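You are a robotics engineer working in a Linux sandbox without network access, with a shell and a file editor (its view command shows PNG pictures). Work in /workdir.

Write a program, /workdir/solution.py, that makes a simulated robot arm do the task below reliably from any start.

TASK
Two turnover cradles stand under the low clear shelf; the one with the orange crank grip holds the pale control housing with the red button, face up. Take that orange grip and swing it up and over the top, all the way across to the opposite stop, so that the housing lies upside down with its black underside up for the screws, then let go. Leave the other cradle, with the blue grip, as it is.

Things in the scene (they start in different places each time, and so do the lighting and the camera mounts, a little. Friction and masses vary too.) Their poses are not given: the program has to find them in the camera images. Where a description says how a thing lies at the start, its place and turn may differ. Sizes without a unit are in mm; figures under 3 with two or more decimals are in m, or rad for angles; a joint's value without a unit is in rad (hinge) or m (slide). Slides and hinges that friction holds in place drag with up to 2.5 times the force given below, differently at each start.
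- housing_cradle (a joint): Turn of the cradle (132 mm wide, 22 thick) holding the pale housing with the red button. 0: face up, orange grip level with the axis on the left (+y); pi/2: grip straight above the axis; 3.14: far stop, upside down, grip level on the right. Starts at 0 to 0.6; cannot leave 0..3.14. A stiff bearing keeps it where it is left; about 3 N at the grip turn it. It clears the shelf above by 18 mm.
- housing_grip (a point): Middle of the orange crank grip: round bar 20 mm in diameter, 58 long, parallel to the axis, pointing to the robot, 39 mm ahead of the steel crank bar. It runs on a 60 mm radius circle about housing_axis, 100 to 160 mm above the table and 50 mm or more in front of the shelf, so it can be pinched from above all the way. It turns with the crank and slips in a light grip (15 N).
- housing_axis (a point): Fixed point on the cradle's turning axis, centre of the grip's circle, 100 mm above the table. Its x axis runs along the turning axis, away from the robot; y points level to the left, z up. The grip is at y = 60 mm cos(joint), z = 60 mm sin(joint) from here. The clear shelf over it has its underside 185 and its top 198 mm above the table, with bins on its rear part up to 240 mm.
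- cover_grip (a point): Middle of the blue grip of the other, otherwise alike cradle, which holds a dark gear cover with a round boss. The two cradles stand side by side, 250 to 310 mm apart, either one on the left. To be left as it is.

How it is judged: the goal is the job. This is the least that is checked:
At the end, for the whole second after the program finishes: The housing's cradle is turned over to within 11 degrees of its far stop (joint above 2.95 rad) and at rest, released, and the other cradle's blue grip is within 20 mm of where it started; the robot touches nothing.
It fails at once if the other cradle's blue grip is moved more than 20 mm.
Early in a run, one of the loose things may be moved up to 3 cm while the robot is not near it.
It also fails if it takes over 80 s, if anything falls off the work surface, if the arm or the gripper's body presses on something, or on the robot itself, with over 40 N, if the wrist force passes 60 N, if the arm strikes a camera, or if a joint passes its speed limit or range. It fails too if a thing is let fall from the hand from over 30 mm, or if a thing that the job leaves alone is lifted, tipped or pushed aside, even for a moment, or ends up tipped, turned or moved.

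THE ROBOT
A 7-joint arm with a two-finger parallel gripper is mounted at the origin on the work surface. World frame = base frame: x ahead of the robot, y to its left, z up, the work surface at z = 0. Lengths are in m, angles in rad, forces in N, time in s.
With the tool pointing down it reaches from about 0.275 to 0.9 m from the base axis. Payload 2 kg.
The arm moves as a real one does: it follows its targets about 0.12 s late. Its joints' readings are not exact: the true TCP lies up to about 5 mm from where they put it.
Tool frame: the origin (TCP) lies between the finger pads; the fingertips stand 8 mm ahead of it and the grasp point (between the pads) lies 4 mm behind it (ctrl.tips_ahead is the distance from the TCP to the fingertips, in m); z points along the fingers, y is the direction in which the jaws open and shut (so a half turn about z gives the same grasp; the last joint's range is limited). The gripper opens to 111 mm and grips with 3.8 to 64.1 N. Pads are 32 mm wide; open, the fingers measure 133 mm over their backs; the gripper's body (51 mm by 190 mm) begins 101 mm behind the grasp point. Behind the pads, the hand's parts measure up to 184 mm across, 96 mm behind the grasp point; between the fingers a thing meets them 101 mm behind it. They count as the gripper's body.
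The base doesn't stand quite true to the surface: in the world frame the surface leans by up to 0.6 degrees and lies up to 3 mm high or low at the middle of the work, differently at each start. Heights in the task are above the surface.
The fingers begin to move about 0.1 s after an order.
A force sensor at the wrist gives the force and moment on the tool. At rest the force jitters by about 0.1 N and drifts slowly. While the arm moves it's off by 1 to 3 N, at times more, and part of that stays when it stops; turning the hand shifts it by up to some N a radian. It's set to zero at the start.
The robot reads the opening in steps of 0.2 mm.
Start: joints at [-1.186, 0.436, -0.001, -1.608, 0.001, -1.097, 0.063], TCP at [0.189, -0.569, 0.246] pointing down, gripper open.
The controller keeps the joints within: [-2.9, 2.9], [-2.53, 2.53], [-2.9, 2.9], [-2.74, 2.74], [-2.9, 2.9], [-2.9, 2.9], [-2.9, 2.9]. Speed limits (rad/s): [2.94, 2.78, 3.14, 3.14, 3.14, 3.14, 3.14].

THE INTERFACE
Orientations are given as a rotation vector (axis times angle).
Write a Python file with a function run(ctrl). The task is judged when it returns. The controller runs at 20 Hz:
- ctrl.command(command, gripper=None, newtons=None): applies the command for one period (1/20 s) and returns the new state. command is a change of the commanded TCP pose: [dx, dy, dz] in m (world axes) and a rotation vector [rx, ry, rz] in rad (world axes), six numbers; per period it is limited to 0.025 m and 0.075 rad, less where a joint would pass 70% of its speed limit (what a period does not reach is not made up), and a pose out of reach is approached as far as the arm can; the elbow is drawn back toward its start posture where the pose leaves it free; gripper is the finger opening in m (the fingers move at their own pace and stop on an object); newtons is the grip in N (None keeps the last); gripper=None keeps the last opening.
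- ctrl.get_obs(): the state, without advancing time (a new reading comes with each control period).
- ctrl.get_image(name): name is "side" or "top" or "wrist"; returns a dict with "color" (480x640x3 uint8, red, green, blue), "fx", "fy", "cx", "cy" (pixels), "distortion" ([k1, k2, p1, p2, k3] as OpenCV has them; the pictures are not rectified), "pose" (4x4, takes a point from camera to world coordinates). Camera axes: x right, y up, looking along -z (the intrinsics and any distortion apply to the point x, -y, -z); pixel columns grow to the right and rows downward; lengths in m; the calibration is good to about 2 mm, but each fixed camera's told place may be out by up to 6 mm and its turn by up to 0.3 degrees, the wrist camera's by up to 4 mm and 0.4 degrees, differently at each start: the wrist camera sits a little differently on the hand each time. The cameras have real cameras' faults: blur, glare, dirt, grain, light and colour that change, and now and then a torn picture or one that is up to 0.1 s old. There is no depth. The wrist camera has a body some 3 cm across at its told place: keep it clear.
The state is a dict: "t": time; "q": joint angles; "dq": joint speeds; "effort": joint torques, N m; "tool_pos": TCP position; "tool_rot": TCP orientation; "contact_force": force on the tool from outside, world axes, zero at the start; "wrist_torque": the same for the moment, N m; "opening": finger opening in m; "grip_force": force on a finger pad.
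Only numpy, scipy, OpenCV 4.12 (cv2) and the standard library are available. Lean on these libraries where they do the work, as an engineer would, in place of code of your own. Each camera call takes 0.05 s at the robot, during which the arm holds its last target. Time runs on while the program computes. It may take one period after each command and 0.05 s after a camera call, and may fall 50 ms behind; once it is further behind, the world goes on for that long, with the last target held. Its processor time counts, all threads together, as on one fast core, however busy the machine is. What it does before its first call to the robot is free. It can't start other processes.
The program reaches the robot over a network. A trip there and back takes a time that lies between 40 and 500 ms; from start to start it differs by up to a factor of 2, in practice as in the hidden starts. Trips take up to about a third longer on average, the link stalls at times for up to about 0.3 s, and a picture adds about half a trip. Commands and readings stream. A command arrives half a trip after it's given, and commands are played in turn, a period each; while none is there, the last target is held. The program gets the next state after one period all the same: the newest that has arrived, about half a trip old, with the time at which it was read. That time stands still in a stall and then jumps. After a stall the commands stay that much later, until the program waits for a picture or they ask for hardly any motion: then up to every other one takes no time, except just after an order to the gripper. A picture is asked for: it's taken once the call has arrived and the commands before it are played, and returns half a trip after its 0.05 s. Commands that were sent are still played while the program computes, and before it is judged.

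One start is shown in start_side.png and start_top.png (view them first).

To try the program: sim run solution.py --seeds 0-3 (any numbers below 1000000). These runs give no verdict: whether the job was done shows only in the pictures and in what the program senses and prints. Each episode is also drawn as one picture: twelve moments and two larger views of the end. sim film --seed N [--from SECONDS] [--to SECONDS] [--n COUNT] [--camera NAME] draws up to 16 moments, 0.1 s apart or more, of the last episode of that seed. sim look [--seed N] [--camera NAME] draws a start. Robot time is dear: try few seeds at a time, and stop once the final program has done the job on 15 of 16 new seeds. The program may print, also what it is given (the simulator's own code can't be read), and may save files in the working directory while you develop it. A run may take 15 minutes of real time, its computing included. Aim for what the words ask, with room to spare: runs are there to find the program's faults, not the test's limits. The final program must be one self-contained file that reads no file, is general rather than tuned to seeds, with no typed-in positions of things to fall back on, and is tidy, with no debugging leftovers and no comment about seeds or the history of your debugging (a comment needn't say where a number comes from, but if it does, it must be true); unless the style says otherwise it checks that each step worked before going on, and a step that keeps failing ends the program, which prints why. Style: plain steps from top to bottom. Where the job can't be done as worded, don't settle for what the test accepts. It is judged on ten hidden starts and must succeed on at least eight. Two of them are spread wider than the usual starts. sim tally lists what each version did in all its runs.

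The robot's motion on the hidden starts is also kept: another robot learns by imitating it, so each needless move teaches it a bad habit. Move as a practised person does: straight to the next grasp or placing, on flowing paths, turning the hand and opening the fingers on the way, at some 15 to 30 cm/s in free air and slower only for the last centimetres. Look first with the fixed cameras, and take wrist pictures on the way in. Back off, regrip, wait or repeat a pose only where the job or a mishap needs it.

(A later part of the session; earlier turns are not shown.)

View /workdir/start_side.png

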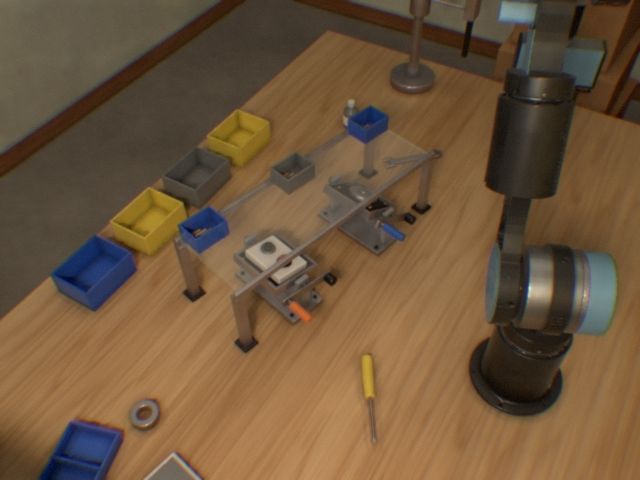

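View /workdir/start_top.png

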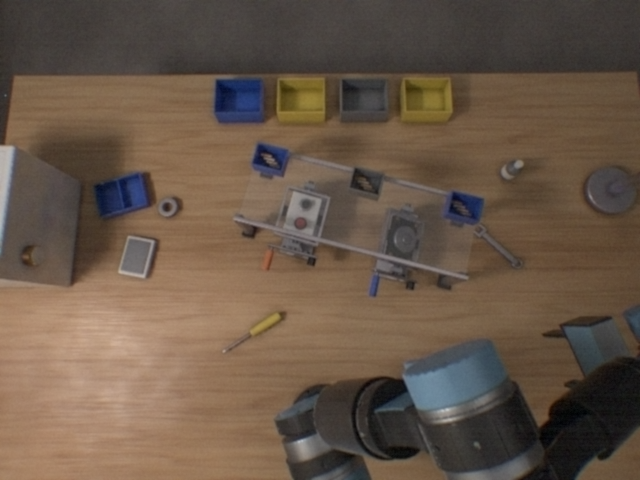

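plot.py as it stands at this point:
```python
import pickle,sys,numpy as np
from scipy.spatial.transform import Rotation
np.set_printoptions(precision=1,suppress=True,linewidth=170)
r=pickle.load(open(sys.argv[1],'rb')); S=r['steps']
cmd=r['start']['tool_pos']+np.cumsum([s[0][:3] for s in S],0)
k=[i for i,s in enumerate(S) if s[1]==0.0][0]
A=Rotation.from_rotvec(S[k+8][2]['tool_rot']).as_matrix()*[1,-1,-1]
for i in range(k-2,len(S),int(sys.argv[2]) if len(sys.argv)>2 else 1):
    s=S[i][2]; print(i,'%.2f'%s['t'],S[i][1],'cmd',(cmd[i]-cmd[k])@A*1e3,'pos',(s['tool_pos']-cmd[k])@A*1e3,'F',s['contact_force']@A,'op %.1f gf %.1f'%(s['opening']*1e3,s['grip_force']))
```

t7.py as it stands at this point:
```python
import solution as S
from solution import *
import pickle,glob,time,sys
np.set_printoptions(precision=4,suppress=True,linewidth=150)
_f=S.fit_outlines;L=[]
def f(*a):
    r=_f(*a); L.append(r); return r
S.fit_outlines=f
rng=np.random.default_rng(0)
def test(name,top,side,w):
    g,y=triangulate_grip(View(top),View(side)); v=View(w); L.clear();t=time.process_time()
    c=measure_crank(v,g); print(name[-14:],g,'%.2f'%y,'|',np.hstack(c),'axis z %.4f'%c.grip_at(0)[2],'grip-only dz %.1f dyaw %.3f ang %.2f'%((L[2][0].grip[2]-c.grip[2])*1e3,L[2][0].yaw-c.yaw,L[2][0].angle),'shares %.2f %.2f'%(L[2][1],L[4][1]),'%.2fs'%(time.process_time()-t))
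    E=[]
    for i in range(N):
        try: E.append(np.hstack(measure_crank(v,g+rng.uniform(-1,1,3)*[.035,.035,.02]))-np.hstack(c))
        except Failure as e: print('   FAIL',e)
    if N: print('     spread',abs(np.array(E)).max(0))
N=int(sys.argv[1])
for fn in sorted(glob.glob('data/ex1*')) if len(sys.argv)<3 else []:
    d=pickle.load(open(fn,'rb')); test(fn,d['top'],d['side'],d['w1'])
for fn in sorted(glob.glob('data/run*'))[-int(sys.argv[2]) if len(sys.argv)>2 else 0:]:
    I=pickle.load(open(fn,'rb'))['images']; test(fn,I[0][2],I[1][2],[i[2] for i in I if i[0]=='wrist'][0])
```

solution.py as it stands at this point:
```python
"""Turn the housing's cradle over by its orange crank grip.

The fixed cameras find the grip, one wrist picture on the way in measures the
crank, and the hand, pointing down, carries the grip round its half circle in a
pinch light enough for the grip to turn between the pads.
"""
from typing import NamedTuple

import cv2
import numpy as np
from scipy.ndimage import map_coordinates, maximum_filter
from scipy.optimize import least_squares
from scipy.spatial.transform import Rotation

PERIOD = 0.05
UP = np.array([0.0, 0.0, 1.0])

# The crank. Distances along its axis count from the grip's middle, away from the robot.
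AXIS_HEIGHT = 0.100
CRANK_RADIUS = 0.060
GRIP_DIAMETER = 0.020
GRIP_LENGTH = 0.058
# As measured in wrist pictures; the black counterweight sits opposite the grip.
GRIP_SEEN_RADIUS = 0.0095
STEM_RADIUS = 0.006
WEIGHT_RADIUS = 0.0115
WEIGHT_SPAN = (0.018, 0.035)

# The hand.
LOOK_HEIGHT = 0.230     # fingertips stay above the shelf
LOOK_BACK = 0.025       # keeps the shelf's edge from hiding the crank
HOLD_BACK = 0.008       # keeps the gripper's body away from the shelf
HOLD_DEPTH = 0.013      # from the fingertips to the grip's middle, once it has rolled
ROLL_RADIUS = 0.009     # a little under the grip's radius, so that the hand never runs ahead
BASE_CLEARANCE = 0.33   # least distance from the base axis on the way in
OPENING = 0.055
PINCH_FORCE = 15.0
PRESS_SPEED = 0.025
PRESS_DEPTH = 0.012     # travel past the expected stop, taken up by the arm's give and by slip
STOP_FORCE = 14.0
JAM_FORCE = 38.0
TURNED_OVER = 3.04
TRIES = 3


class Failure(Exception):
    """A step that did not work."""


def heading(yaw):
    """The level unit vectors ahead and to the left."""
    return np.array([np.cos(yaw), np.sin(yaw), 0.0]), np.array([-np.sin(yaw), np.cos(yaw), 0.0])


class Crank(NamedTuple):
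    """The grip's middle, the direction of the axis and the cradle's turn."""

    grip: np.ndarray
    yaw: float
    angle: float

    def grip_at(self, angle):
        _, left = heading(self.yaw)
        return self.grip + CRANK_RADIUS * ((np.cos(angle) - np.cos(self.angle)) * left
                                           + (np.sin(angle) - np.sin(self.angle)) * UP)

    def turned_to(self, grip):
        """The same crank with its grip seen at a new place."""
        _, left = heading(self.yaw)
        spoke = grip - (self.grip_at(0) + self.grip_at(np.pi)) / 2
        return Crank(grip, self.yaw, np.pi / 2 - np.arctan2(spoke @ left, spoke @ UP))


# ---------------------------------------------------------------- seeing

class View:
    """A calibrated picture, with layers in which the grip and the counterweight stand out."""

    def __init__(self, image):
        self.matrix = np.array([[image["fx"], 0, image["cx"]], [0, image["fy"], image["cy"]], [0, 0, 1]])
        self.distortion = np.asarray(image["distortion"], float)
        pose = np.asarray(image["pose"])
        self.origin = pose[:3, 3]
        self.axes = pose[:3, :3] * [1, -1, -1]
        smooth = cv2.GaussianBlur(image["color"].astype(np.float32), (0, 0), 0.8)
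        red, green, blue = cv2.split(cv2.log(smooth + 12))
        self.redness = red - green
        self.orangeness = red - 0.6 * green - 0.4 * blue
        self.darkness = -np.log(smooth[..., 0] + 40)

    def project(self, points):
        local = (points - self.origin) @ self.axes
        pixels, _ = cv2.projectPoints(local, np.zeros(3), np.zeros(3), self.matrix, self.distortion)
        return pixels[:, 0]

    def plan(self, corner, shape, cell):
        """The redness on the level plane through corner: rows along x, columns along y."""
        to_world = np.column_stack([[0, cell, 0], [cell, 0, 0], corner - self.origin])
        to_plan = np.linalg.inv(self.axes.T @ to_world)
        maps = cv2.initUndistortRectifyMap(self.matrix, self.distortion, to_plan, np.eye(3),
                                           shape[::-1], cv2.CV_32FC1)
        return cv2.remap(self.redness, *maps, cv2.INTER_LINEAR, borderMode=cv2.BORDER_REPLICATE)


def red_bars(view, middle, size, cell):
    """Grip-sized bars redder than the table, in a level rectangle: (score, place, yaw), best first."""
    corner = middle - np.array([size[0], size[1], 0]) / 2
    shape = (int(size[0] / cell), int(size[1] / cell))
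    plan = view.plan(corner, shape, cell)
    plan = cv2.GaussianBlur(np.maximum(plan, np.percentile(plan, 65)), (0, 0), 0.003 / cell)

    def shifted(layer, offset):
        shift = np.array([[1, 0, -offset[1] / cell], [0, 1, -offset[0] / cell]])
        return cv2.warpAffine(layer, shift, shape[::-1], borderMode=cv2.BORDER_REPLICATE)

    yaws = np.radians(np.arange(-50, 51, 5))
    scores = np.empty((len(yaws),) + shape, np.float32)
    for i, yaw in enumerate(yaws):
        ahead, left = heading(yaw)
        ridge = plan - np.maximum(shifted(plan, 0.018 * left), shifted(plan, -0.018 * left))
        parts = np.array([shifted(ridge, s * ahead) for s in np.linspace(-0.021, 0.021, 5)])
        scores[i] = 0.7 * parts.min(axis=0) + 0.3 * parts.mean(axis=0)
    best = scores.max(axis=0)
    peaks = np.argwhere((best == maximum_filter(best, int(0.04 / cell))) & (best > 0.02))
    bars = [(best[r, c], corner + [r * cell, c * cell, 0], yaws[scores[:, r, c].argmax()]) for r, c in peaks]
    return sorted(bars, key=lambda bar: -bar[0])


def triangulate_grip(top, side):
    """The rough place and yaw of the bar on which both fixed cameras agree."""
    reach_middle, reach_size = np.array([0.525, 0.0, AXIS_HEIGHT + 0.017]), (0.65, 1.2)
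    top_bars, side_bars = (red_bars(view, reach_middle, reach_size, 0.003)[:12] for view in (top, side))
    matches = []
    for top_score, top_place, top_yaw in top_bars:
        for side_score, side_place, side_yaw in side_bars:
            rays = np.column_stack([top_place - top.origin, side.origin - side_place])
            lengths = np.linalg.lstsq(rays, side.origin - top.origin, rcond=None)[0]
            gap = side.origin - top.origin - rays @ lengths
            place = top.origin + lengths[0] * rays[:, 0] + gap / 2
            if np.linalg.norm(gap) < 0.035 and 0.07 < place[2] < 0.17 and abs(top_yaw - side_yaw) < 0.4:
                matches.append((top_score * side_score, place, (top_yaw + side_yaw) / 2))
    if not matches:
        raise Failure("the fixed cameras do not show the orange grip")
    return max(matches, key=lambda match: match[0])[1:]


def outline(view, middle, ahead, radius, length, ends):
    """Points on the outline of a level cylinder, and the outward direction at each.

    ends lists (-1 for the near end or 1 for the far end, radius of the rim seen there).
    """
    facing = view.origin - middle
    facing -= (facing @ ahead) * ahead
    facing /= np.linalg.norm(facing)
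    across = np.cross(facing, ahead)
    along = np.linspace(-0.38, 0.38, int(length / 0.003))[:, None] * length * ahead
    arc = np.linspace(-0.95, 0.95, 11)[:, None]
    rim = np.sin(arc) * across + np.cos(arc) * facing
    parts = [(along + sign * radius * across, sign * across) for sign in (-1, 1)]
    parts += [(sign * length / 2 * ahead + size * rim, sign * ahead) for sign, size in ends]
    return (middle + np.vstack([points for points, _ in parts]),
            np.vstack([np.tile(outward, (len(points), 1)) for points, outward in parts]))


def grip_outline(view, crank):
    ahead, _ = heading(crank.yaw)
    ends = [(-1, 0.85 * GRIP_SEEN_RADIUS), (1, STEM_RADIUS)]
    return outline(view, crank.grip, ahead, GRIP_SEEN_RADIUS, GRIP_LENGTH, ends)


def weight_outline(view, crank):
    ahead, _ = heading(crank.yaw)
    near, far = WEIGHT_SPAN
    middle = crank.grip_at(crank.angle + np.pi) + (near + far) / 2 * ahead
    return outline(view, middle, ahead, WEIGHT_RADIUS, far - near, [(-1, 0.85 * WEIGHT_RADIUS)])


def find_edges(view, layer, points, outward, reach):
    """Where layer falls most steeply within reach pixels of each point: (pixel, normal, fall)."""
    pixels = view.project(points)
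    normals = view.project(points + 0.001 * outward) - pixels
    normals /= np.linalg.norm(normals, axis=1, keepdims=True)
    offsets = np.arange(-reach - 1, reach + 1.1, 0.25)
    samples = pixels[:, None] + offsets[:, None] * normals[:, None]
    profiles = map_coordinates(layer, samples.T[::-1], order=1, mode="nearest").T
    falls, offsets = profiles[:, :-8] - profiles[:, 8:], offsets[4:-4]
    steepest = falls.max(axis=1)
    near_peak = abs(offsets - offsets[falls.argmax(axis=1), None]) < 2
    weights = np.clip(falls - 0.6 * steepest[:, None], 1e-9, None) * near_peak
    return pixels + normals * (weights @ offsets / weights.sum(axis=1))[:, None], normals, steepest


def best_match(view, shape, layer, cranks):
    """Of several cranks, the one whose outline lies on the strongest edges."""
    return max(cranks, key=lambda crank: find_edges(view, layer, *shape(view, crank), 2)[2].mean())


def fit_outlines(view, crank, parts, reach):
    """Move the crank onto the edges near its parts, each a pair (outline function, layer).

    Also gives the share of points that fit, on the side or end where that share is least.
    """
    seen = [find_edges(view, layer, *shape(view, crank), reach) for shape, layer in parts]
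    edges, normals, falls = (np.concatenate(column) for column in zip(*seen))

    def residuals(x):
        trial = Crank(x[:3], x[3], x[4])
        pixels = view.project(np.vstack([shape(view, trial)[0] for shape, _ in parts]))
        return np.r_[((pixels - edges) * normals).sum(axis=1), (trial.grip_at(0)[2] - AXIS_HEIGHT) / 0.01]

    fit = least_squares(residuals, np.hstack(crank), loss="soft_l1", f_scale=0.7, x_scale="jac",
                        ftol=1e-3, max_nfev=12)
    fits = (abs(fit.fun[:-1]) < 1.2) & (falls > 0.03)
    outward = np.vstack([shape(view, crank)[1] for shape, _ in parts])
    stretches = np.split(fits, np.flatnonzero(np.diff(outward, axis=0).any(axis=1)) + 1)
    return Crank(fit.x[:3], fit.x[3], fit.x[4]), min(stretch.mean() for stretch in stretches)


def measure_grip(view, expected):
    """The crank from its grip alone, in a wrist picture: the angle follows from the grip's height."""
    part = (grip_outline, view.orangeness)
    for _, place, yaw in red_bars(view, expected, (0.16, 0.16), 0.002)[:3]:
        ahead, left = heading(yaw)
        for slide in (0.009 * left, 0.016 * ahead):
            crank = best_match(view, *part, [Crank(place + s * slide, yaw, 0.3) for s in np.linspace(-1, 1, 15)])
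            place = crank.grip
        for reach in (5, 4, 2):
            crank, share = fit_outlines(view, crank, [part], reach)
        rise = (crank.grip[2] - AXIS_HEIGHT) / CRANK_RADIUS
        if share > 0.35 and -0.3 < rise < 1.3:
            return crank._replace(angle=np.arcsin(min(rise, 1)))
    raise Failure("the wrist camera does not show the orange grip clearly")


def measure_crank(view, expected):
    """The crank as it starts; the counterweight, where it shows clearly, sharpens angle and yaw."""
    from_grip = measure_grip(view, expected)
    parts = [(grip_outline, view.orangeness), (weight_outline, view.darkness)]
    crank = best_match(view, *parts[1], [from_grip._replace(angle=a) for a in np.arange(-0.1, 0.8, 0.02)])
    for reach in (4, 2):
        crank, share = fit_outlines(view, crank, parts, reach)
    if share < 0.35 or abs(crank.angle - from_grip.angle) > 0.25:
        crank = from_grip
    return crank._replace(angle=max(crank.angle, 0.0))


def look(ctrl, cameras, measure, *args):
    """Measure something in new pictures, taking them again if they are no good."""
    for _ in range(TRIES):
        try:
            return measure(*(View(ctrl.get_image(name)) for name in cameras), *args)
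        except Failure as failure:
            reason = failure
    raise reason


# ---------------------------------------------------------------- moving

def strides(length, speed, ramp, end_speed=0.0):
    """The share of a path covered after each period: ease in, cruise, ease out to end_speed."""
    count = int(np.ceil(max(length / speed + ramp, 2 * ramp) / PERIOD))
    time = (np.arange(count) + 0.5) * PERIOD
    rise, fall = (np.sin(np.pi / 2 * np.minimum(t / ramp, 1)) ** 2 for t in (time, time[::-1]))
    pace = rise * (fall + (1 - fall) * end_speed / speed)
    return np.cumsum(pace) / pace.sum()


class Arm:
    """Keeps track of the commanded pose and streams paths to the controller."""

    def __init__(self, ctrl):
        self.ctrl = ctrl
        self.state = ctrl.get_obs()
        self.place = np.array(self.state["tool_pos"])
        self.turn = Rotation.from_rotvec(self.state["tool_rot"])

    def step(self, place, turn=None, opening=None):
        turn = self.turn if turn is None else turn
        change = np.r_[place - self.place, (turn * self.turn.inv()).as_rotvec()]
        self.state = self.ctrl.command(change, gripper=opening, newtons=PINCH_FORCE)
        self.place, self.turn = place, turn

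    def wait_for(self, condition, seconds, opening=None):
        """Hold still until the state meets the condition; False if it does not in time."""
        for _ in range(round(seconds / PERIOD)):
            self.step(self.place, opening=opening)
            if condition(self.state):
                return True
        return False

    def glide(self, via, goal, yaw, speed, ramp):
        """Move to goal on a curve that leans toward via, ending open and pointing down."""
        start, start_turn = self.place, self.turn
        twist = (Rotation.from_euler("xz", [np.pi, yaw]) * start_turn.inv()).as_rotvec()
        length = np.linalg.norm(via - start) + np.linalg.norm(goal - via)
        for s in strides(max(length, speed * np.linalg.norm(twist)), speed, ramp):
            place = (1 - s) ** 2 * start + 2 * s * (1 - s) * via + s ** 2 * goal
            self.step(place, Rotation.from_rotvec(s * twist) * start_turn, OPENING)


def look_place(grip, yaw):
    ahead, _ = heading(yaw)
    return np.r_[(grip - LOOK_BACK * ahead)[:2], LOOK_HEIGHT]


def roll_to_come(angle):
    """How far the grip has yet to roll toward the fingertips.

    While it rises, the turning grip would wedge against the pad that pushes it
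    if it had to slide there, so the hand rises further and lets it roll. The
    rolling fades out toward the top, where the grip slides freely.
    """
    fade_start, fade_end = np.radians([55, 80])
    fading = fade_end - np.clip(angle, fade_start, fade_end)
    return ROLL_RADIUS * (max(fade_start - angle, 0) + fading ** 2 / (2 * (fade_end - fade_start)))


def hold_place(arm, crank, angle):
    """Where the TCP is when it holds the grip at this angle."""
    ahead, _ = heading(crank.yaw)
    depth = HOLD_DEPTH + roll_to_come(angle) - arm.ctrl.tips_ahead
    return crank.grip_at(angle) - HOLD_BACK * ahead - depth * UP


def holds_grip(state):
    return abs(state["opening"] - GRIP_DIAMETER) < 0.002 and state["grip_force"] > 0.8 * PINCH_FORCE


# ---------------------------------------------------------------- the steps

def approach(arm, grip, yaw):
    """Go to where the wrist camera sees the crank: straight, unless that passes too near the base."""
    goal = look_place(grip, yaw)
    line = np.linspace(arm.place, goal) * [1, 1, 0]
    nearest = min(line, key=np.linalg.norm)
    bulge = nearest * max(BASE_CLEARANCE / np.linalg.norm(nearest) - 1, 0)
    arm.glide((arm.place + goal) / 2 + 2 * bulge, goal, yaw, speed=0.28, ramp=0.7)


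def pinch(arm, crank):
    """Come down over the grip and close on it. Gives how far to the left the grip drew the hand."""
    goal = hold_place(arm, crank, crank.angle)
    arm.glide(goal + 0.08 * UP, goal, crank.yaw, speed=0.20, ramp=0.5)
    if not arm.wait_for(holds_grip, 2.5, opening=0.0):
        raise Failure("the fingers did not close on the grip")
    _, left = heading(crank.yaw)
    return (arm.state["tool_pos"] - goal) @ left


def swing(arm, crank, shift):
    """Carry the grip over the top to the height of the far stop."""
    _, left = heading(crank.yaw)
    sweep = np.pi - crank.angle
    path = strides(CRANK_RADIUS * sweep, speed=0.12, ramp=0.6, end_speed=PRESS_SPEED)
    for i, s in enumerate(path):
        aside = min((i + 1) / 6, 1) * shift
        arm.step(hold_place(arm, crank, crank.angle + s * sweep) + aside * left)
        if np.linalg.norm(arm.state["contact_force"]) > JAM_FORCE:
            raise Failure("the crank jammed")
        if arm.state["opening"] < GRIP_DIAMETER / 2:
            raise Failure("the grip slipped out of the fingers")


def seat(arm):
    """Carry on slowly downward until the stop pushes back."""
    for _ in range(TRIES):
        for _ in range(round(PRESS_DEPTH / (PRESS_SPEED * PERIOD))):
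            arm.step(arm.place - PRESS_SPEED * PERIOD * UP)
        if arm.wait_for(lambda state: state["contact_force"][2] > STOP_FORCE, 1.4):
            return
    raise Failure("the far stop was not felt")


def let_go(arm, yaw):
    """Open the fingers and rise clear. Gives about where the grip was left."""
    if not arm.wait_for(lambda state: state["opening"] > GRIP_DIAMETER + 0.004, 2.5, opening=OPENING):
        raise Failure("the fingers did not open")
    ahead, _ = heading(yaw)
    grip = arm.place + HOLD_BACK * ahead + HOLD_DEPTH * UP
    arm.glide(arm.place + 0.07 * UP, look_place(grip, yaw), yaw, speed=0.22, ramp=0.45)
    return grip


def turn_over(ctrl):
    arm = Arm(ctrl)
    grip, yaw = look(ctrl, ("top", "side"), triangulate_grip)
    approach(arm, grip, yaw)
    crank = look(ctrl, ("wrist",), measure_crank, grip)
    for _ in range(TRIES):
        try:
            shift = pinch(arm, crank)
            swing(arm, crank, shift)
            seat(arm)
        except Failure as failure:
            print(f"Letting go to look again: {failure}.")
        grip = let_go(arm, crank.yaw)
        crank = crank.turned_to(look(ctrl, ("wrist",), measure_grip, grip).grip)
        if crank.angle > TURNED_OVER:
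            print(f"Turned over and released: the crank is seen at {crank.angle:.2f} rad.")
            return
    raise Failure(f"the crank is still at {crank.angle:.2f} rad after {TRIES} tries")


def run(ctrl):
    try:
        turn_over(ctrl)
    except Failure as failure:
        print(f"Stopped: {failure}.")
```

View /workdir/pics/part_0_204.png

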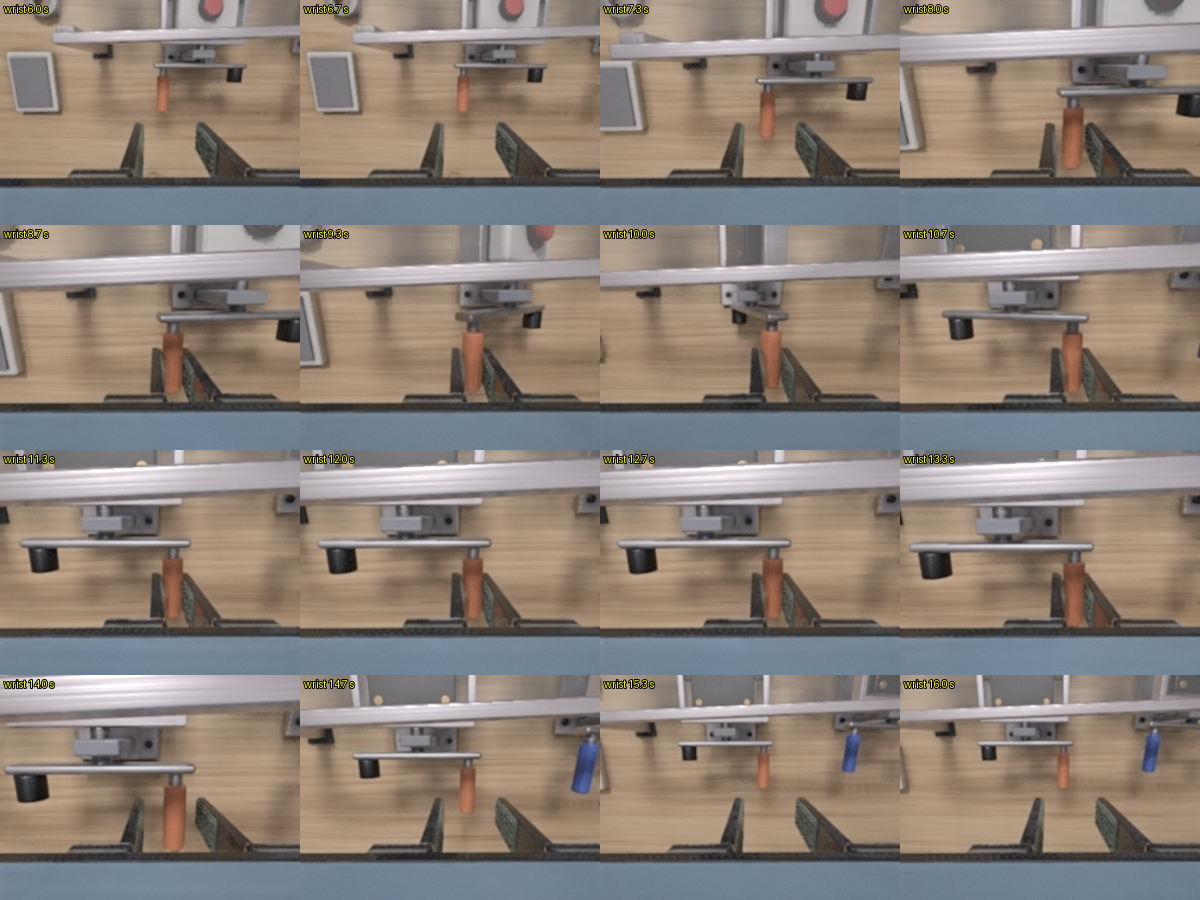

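```bash
cd /workdir; cat solution.py wrap.py > ex3.py; sim run ex3.py --seeds 204; python3 plot.py $(ls data/run*|tail -1) 2 | grep -v "op 5[0-9]"; python3 t7.py 0 1
```

```text
seed 204: ran (16.94 s)
  peaks (forces smoothed over 0.04 s; joint_speed as a share of its limit): {'wrist_N': 32.51, 'joint_speed': 0.18}
  printed:
    Turned over and released: the crank is seen at 3.19 rad.
    data/run_1799218326886270979.pkl
seed 204 drawn, picture: /workdir/pics/film_29_204.png
1 run
116 7.94 0.0 cmd [0. 0. 0.] pos [ 0.1 -0.6  0.6] F [ 0.2 -0.5 -0.1] op 23.5 gf 0.0
118 8.03 None cmd [-0.  -0.2  0. ] pos [ 0.1 -0.9  0.9] F [ 1.2 -1.3 -5.7] op 18.9 gf 15.0
120 8.14 None cmd [-0.  -0.6  0.9] pos [ 0.1 -0.9  0.9] F [-0.  -2.5 -2.3] op 18.9 gf 15.0
122 8.24 None cmd [-0.  -1.3  4.2] pos [ 0.1 -0.9  0.9] F [-0.9 -3.2  0.9] op 18.9 gf 15.0
124 8.31 None cmd [-0.  -2.7 10.5] pos [ 0.1 -0.9  0.8] F [-1.3 -3.4  2.4] op 18.9 gf 15.0
126 8.44 None cmd [-0.1 -5.6 19.7] pos [ 0.1 -0.9  0.7] F [-1.3 -4.2  3.2] op 18.9 gf 15.0
128 8.53 None cmd [ -0.1 -10.6  30.4] pos [ 0.1 -0.9  0.6] F [-1.4 -4.5  3.8] op 18.9 gf 15.0
130 8.62 None cmd [ -0.2 -17.7  40.8] pos [ 0.1 -0.9  0.5] F [-1.3 -4.3  4.1] op 18.9 gf 15.0
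132 8.74 None cmd [ -0.2 -26.2  49.8] pos [ 0.1 -0.9  0.8] F [ 1.2 -3.3 -4.8] op 18.9 gf 15.0
134 8.84 None cmd [ -0.2 -36.   56.6] pos [ 0.  -1.2  2.3] F [ 3.2 -1.3 -9.2] op 18.9 gf 15.0
136 8.94 None cmd [ -0.3 -46.7  60.8] pos [ 0.  -2.2  8.1] F [  3.8  -0.5 -10.2] op 19.1 gf 15.8
138 9.04 None cmd [ -0.3 -57.8  62.4] pos [-0.1 -5.4 17.9] F [  5.9  -2.2 -12.8] op 19.1 gf 15.6
140 9.14 None cmd [ -0.3 -69.1  61.9] pos [ -0.2 -11.6  29. ] F [  7.6 -11.5 -20.2] op 19.1 gf 15.9
142 9.24 None cmd [ -0.3 -80.   59.2] pos [ -0.3 -19.   39.4] F [  8.1  -7.6 -20.4] op 19.7 gf 15.4
144 9.34 None cmd [ -0.3 -90.2  54.6] pos [ -0.1 -27.9  48.5] F [  8.4  -9.2 -27.2] op 19.7 gf 15.0
146 9.44 None cmd [ -0.3 -99.4  48.1] pos [ -0.1 -37.3  55.3] F [  8.3  -7.3 -31.3] op 19.7 gf 15.0
148 9.54 None cmd [  -0.3 -107.3   40.1] pos [  0.  -46.2  59.8] F [  6.2  -1.4 -28.1] op 19.7 gf 15.0
150 9.64 None cmd [  -0.2 -113.4   30.9] pos [  0.1 -54.6  62.4] F [  3.9   4.6 -15.8] op 19.7 gf 15.0
152 9.74 None cmd [  -0.2 -117.3   21.8] pos [  0.1 -63.3  63.8] F [-3.8  9.8  7.5] op 19.7 gf 15.0
154 9.80 None cmd [  -0.2 -119.4   14.1] pos [  0.3 -68.8  63.8] F [-4.4  9.  10.4] op 19.7 gf 15.0
156 9.93 None cmd [  -0.2 -120.2    8.5] pos [  0.8 -83.1  59.7] F [-3.5  7.8  9.1] op 19.7 gf 15.0
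158 10.02 None cmd [  -0.2 -120.5    4.8] pos [  1.1 -91.5  55.3] F [-3.7  7.2  8.2] op 19.7 gf 15.0
160 10.13 None cmd [  -0.1 -120.5    2.3] pos [   1.4 -101.5   46.4] F [-3.5  6.1  8.8] op 19.7 gf 15.0
162 10.21 None cmd [  -0.1 -120.5   -0.2] pos [   1.5 -106.8   39.6] F [-3.4  5.5  8.2] op 19.7 gf 15.0
164 10.30 None cmd [  -0.1 -120.5   -2.7] pos [   1.6 -112.    30.9] F [-1.9  3.9  8.5] op 19.7 gf 15.0
166 10.43 None cmd [  -0.1 -120.5   -5.2] pos [   1.7 -116.8   19.6] F [-1.6  1.3  8.5] op 19.7 gf 15.0
168 10.54 None cmd [  -0.1 -120.5   -7.7] pos [   1.7 -118.7   12.9] F [-1.3  1.1  8.2] op 19.7 gf 15.0
170 10.63 None cmd [  -0.1 -120.5  -10.2] pos [   1.7 -119.5    9.2] F [-1.3  0.5  8. ] op 19.5 gf 14.8
172 10.73 None cmd [  -0.1 -120.5  -10.2] pos [   1.7 -120.     6.4] F [-1.3 -0.6  7.8] op 19.5 gf 14.6
174 10.82 None cmd [  -0.1 -120.5  -10.2] pos [   1.8 -120.3    4.5] F [-0.7 -1.8  7.2] op 19.3 gf 14.5
176 10.92 None cmd [  -0.1 -120.5  -10.2] pos [   1.8 -120.5    2.1] F [-1.1 -2.5  7. ] op 19.3 gf 14.3
178 11.04 None cmd [  -0.1 -120.5  -10.2] pos [   1.8 -120.8   -1.1] F [-1.2 -3.1  7. ] op 19.1 gf 14.2
180 11.13 None cmd [  -0.1 -120.5  -10.2] pos [   1.8 -120.9   -3.4] F [-0.6 -3.2  7.3] op 19.1 gf 14.4
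182 11.24 None cmd [  -0.1 -120.5  -10.2] pos [   1.8 -121.    -5.9] F [-0.6 -3.3  7. ] op 19.1 gf 14.7
184 11.34 None cmd [  -0.1 -120.5  -10.2] pos [   1.8 -121.    -6.7] F [-0.1 -2.7  7.6] op 18.9 gf 14.8
186 11.44 None cmd [  -0.1 -120.5  -10.2] pos [   1.8 -121.    -6.7] F [ 1.1 -3.   4.6] op 18.9 gf 14.9
188 11.52 None cmd [  -0.1 -120.5  -10.2] pos [   1.8 -121.    -6.7] F [ 1.2 -3.   6.8] op 18.9 gf 14.8
190 11.64 None cmd [  -0.1 -120.5  -10.2] pos [   1.8 -121.    -7. ] F [ 1.  -3.2  7.8] op 18.9 gf 14.8
192 11.71 None cmd [  -0.1 -120.5  -10.2] pos [   1.8 -121.    -7.1] F [ 1.  -3.1  7.8] op 18.9 gf 14.8
194 11.82 None cmd [  -0.1 -120.5  -10.2] pos [   1.8 -121.    -7.1] F [ 0.8 -3.1  8. ] op 18.9 gf 14.8
196 11.94 None cmd [  -0.1 -120.5  -10.2] pos [   1.8 -121.    -7.1] F [ 0.5 -3.4  8.1] op 18.9 gf 14.8
198 12.03 None cmd [  -0.1 -120.5  -10.2] pos [   1.8 -121.    -7.1] F [ 0.3 -3.1  8.4] op 18.9 gf 14.8
200 12.14 None cmd [  -0.1 -120.5  -12.7] pos [   1.8 -121.    -7.1] F [ 0.2 -3.3  8.7] op 18.9 gf 14.8
202 12.23 None cmd [  -0.1 -120.5  -15.2] pos [   1.8 -121.    -7.1] F [ 0.  -3.4  8.8] op 18.9 gf 14.8
204 12.34 None cmd [  -0.1 -120.5  -17.7] pos [   1.8 -121.    -7.1] F [ 0.1 -3.3  8.9] op 18.9 gf 14.8
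206 12.43 None cmd [  -0.1 -120.5  -20.2] pos [   1.8 -121.    -7.1] F [-0.  -3.2  8.8] op 18.9 gf 14.8
208 12.54 None cmd [  -0.1 -120.4  -22.7] pos [   1.8 -121.    -7.1] F [ 0.2 -3.4  8.8] op 18.9 gf 14.8
210 12.62 None cmd [  -0.1 -120.4  -22.7] pos [   1.8 -121.    -7.1] F [ 0.  -3.1 10. ] op 18.9 gf 14.8
212 12.68 None cmd [  -0.1 -120.4  -22.7] pos [   1.8 -121.    -7.4] F [-2.8 -2.3 24.6] op 18.9 gf 14.8
214 12.82 0.055 cmd [  -0.1 -120.4  -22.7] pos [   2.1 -121.    -9.1] F [-5.7 -3.7 32. ] op 18.9 gf 15.0
216 12.93 0.055 cmd [  -0.1 -120.4  -22.7] pos [   2.6 -121.   -11.9] F [-5.6 -3.4 32.3] op 18.9 gf 15.0
218 13.04 0.055 cmd [  -0.1 -120.4  -22.7] pos [   3.  -120.9  -14.6] F [-4.4 -3.5 32.4] op 18.9 gf 15.0
220 13.11 0.055 cmd [  -0.1 -120.4  -22.7] pos [   3.2 -120.9  -16.2] F [-3.6 -3.6 32.4] op 18.9 gf 15.0
222 13.24 0.055 cmd [  -0.1 -120.4  -22.7] pos [   3.4 -120.9  -17.7] F [-3.5 -3.6 31.9] op 18.9 gf 15.0
224 13.32 0.055 cmd [  -0.1 -120.4  -22.7] pos [   3.4 -120.9  -17.6] F [-2.6 -3.6 30.4] op 18.9 gf 15.0
226 13.43 0.055 cmd [  -0.1 -120.4  -22.7] pos [   2.5 -120.1  -19. ] F [-0.3  0.  -0.2] op 32.6 gf 0.0
6886270979.pkl [0.4979 0.2652 0.1005] 0.00 | [ 0.5035  0.266   0.1082 -0.0098  0.1157] axis z 0.1013 grip-only dz -0.1 dyaw -0.003 ang 0.14 shares 1.00 1.00 0.16s
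```

```bash
cd /workdir; python3 - <<'E'
s=open('solution.py').read()
a=s.index('def seat');b=s.index('def let_go')
s=s[:a]+'''def seat(arm):
    """Carry on downward, then creep on until the readings, which come late, show the stop pushing back."""
    for _ in range(round(PRESS_DEPTH / (PRESS_SPEED * PERIOD))):
        arm.step(arm.place - PRESS_SPEED * PERIOD * UP)
    for _ in range(round(CREEP_DEPTH / (CREEP_SPEED * PERIOD))):
        arm.step(arm.place - CREEP_SPEED * PERIOD * UP)
        if arm.state["contact_force"][2] > STOP_FORCE:
            return
    raise Failure("the far stop was not felt")


'''+s[b:]
s=s.replace("PRESS_DEPTH = 0.012     # travel past the expected stop, taken up by the arm's give and by slip\n",
"PRESS_DEPTH = 0.010     # travel past the expected stop, taken up by the arm's give and by slip\nCREEP_SPEED = 0.008\nCREEP_DEPTH = 0.018\n")
s=s.replace("JAM_FORCE = 38.0","JAM_FORCE = 45.0")
s=s.replace("# a little under the grip's radius, so that the hand never runs ahead","# extra rise of the hand per radian, a little under the grip's radius")
s=s.replace('''        if np.linalg.norm(arm.state["contact_force"]) > JAM_FORCE:
            raise Failure("the crank jammed")
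        if arm.state["opening"] < GRIP_DIAMETER / 2:
''','''        force, opening = np.linalg.norm(arm.state["contact_force"]), arm.state["opening"]
        if force > JAM_FORCE or opening > 1.5 * GRIP_DIAMETER:
            raise Failure("the crank jammed")
        if opening < GRIP_DIAMETER / 2:
''')
open('solution.py','w').write(s)
E
sim run solution.py --seeds 300-307 | grep -v drawn
```

```text
seed 300: ran (11.92 s, 0.38 s of it while the program computed)
  peaks (forces smoothed over 0.04 s; joint_speed as a share of its limit): {'wrist_N': 35.87, 'joint_speed': 0.17}
  printed:
    Turned over and released: the crank is seen at 3.21 rad.
seed 301: ran (14.4 s, 0.47 s of it while the program computed)
  peaks (forces smoothed over 0.04 s; joint_speed as a share of its limit): {'wrist_N': 30.23, 'joint_speed': 0.15}
  printed:
    Turned over and released: the crank is seen at 3.18 rad.
seed 302: ran (13.68 s, 0.48 s of it while the program computed)
  peaks (forces smoothed over 0.04 s; joint_speed as a share of its limit): {'wrist_N': 22.84, 'joint_speed': 0.18}
  printed:
    Turned over and released: the crank is seen at 3.18 rad.
seed 303: ran (13.91 s, 0.37 s of it while the program computed)
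  peaks (forces smoothed over 0.04 s; joint_speed as a share of its limit): {'wrist_N': 29.13, 'joint_speed': 0.15}
  printed:
    Turned over and released: the crank is seen at 3.21 rad.
seed 304: ran (17.51 s, 0.33 s of it while the program computed)
  peaks (forces smoothed over 0.04 s; joint_speed as a share of its limit): {'wrist_N': 27.79, 'joint_speed': 0.18}
  printed:
    Turned over and released: the crank is seen at 3.17 rad.
seed 305: ran (14.5 s, 0.33 s of it while the program computed)
  peaks (forces smoothed over 0.04 s; joint_speed as a share of its limit): {'wrist_N': 30.61, 'joint_speed': 0.16}
  printed:
    Turned over and released: the crank is seen at 3.15 rad.
seed 306: ran (13.72 s, 0.32 s of it while the program computed)
  peaks (forces smoothed over 0.04 s; joint_speed as a share of its limit): {'wrist_N': 37.86, 'joint_speed': 0.17}
  printed:
    Turned over and released: the crank is seen at 3.20 rad.
seed 307: ran (14.27 s, 0.27 s of it while the program computed)
  peaks (forces smoothed over 0.04 s; joint_speed as a share of its limit): {'wrist_N': 32.6, 'joint_speed': 0.17}
  printed:
    Turned over and released: the crank is seen at 3.20 rad.
8 run
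```

```bash
cd /workdir; sim run solution.py --seeds 308-315 | grep -v drawn; sim tally | tail -4; python3 -c "
import cv2,numpy as np,glob
I=[cv2.resize(cv2.imread(glob.glob(f'pics/film_*_{s}.png')[0])[675:,:600],None,fx=.75,fy=.75) for s in range(300,316)]
cv2.imwrite('m1.png',np.vstack([np.hstack(I[i:i+4]) for i in range(0,16,4)]))"; sim film --seed 304 --from 1 --to 17 --n 16 --camera wrist
```

View /workdir/m1.png

```text
seed 308: ran (15.26 s, 0.26 s of it while the program computed)
  peaks (forces smoothed over 0.04 s; joint_speed as a share of its limit): {'wrist_N': 22.89, 'joint_speed': 0.2}
  printed:
    Turned over and released: the crank is seen at 3.14 rad.
seed 309: ran (14.12 s, 0.27 s of it while the program computed)
  peaks (forces smoothed over 0.04 s; joint_speed as a share of its limit): {'wrist_N': 24.0, 'joint_speed': 0.18}
  printed:
    Turned over and released: the crank is seen at 3.21 rad.
seed 310: ran (15.87 s, 0.28 s of it while the program computed)
  peaks (forces smoothed over 0.04 s; joint_speed as a share of its limit): {'wrist_N': 27.56, 'joint_speed': 0.18}
  printed:
    Turned over and released: the crank is seen at 3.18 rad.
seed 311: ran (16.59 s, 0.14 s of it while the program computed)
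  peaks (forces smoothed over 0.04 s; joint_speed as a share of its limit): {'wrist_N': 27.82, 'joint_speed': 0.19}
  printed:
    Turned over and released: the crank is seen at 3.17 rad.
seed 312: ran (13.36 s, 0.15 s of it while the program computed)
  peaks (forces smoothed over 0.04 s; joint_speed as a share of its limit): {'wrist_N': 27.87, 'joint_speed': 0.17}
  printed:
    Turned over and released: the crank is seen at 3.18 rad.
seed 313: ran (13.9 s, 0.13 s of it while the program computed)
  peaks (forces smoothed over 0.04 s; joint_speed as a share of its limit): {'wrist_N': 33.74, 'joint_speed': 0.17}
  printed:
    Turned over and released: the crank is seen at 3.18 rad.
seed 314: ran (14.41 s, 0.05 s of it while the program computed)
  peaks (forces smoothed over 0.04 s; joint_speed as a share of its limit): {'wrist_N': 27.25, 'joint_speed': 0.19}
  printed:
    Turned over and released: the crank is seen at 3.19 rad.
seed 315: ran (14.63 s, 0.23 s of it while the program computed)
  peaks (forces smoothed over 0.04 s; joint_speed as a share of its limit): {'wrist_N': 23.36, 'joint_speed': 0.19}
  printed:
    Turned over and released: the crank is seen at 3.18 rad.
8 run
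version 6, ex3.py: 6 runs, on seeds 5,7-11; peak wrist force 30 N, highest fall 0 mm, largest shift of a thing to be left alone 0 mm
version 7, solution.py: 8 runs, on seeds 104,109,123,200-204; peak wrist force 34 N, highest fall 0 mm, largest shift of a thing to be left alone 0 mm
version 8, ex3.py: 1 runs, on seeds 204; peak wrist force 32 N, highest fall 0 mm, largest shift of a thing to be left alone 0 mm
version 9, solution.py as it stands: 16 runs, on seeds 300-315; peak wrist force 38 N, highest fall 0 mm, largest shift of a thing to be left alone 0 mm
picture: /workdir/pics/part_1_304.png
```

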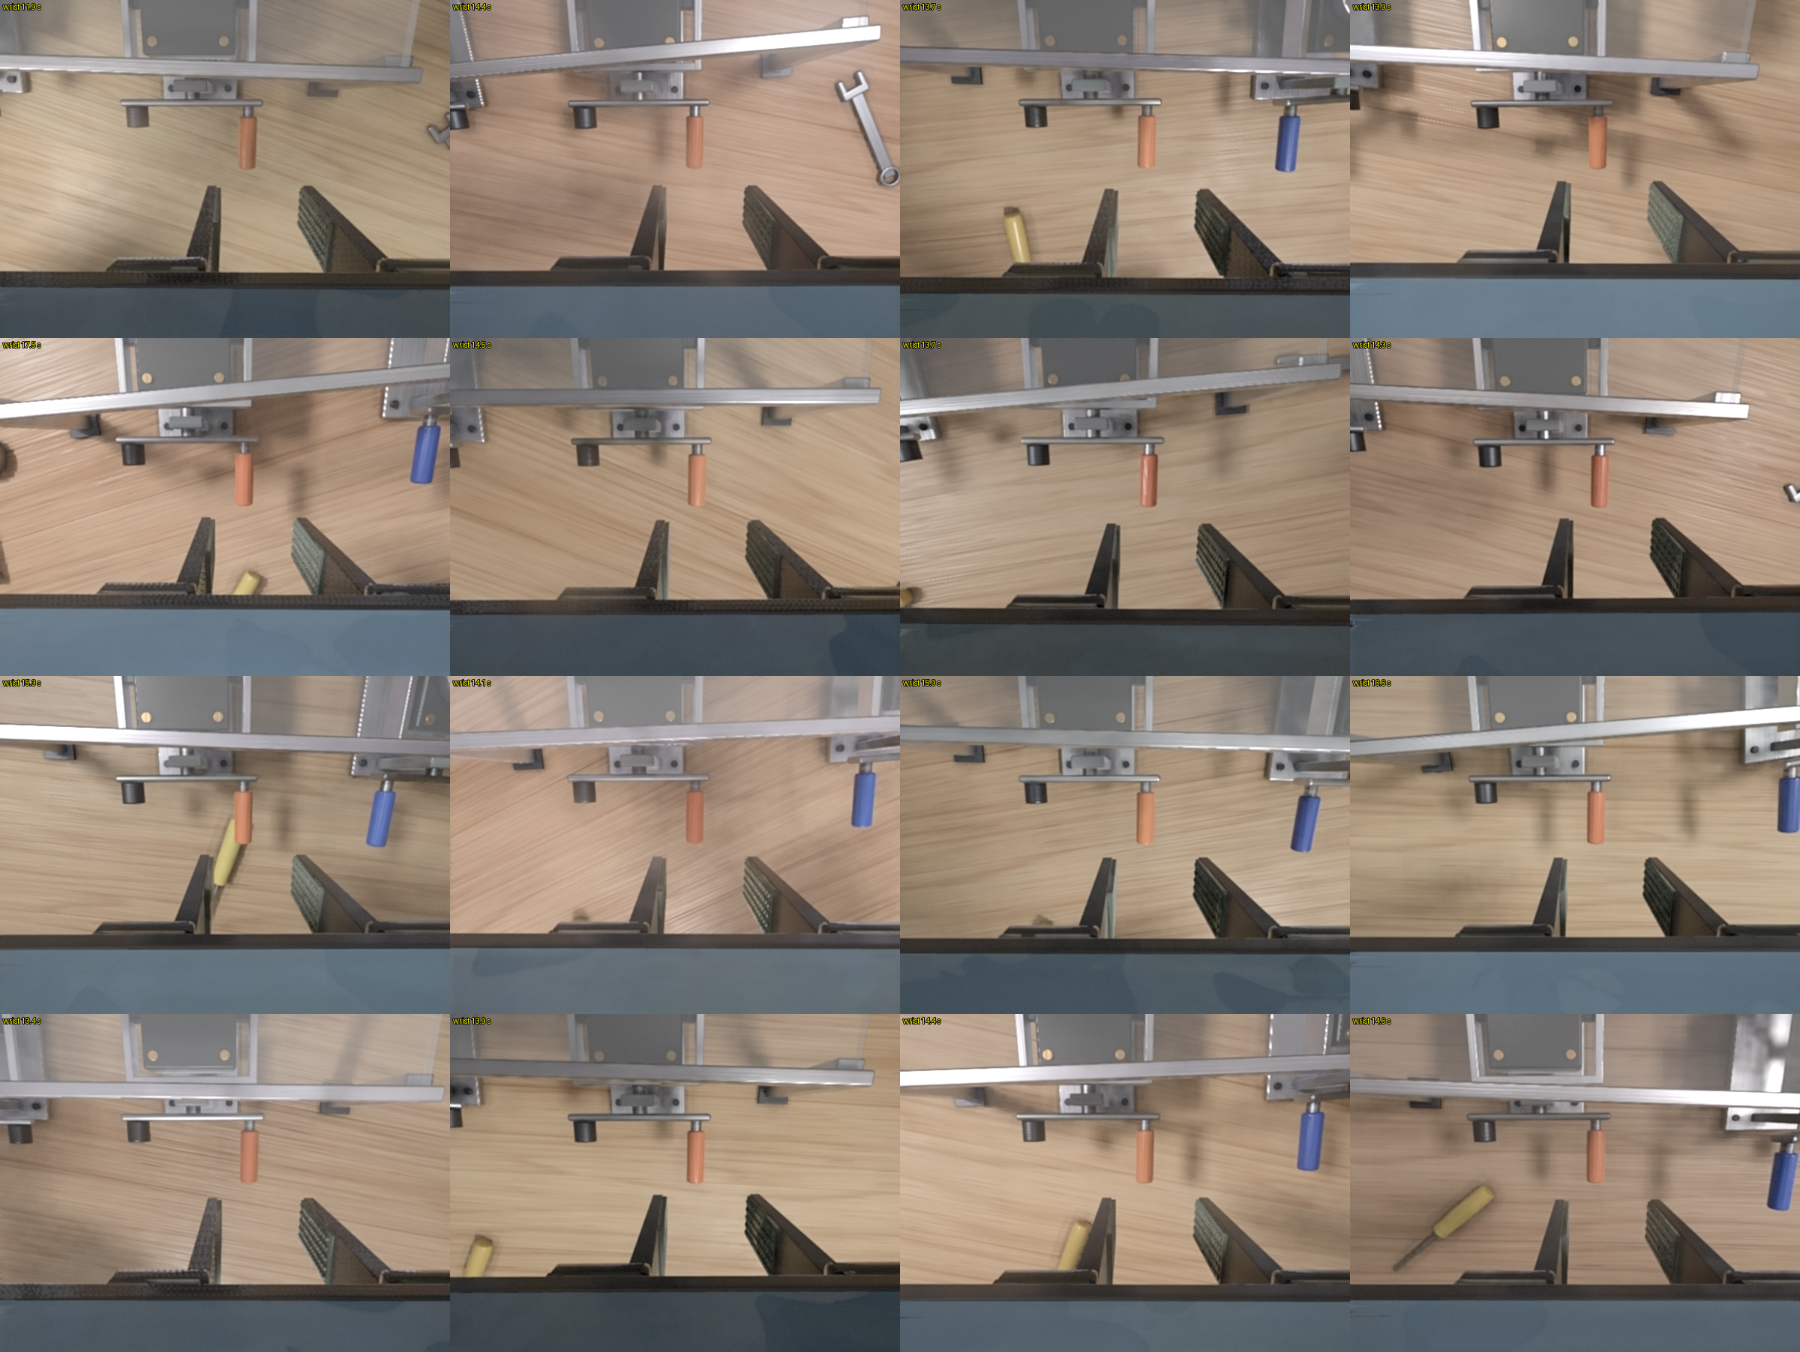

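View /workdir/pics/part_1_304.png

```bash
cd /workdir; sim tally; rm -f t[0-9]*.py ex[0-9].py base.py fit.py percep.py motion.py cap.py m1.png m2.png looks.txt; ls
```

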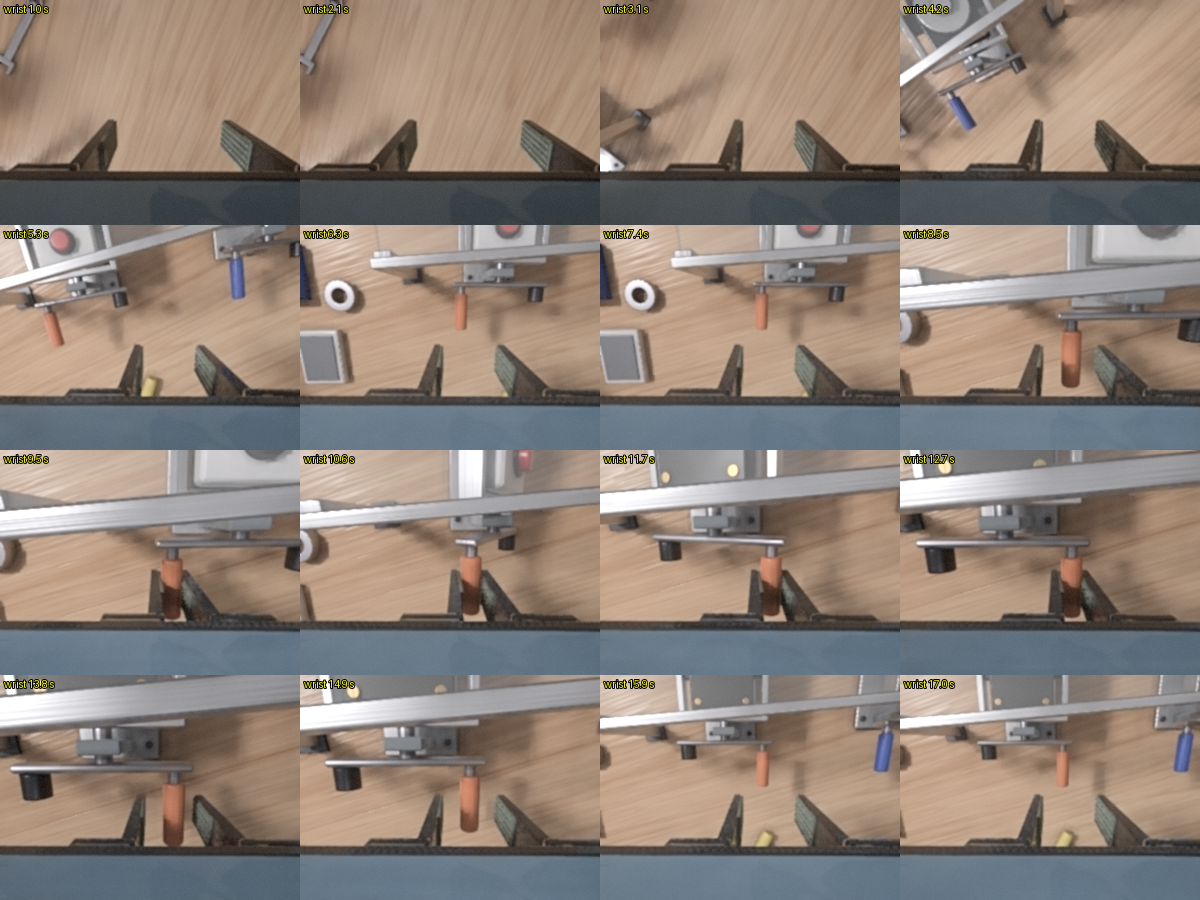

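```text
version 1, cap.py: 2 runs, on seeds 0-1; peak wrist force 0 N, highest fall 0 mm, largest shift of a thing to be left alone 0 mm
version 2, ex1.py: 5 runs, on seeds 0-4; peak wrist force 2 N, highest fall 0 mm, largest shift of a thing to be left alone 0 mm
version 3, ex2.py: 2 runs, on seeds 0-1; peak wrist force 44 N, highest fall 0 mm, largest shift of a thing to be left alone 0 mm
version 4, ex3.py: 2 runs, on seeds 0-1; peak wrist force 38 N, highest fall 0 mm, largest shift of a thing to be left alone 0 mm
version 5, ex3.py: 3 runs, on seeds 0,5-6; peak wrist force 30 N, highest fall 0 mm, largest shift of a thing to be left alone 0 mm
version 6, ex3.py: 6 runs, on seeds 5,7-11; peak wrist force 30 N, highest fall 0 mm, largest shift of a thing to be left alone 0 mm
version 7, solution.py: 8 runs, on seeds 104,109,123,200-204; peak wrist force 34 N, highest fall 0 mm, largest shift of a thing to be left alone 0 mm
version 8, ex3.py: 1 runs, on seeds 204; peak wrist force 32 N, highest fall 0 mm, largest shift of a thing to be left alone 0 mm
version 9, solution.py as it stands: 16 runs, on seeds 300-315; peak wrist force 38 N, highest fall 0 mm, largest shift of a thing to be left alone 0 mm
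data
pics
plot.py
solution.py
start_side.png
start_top.png
summ.py
wrap.py
```

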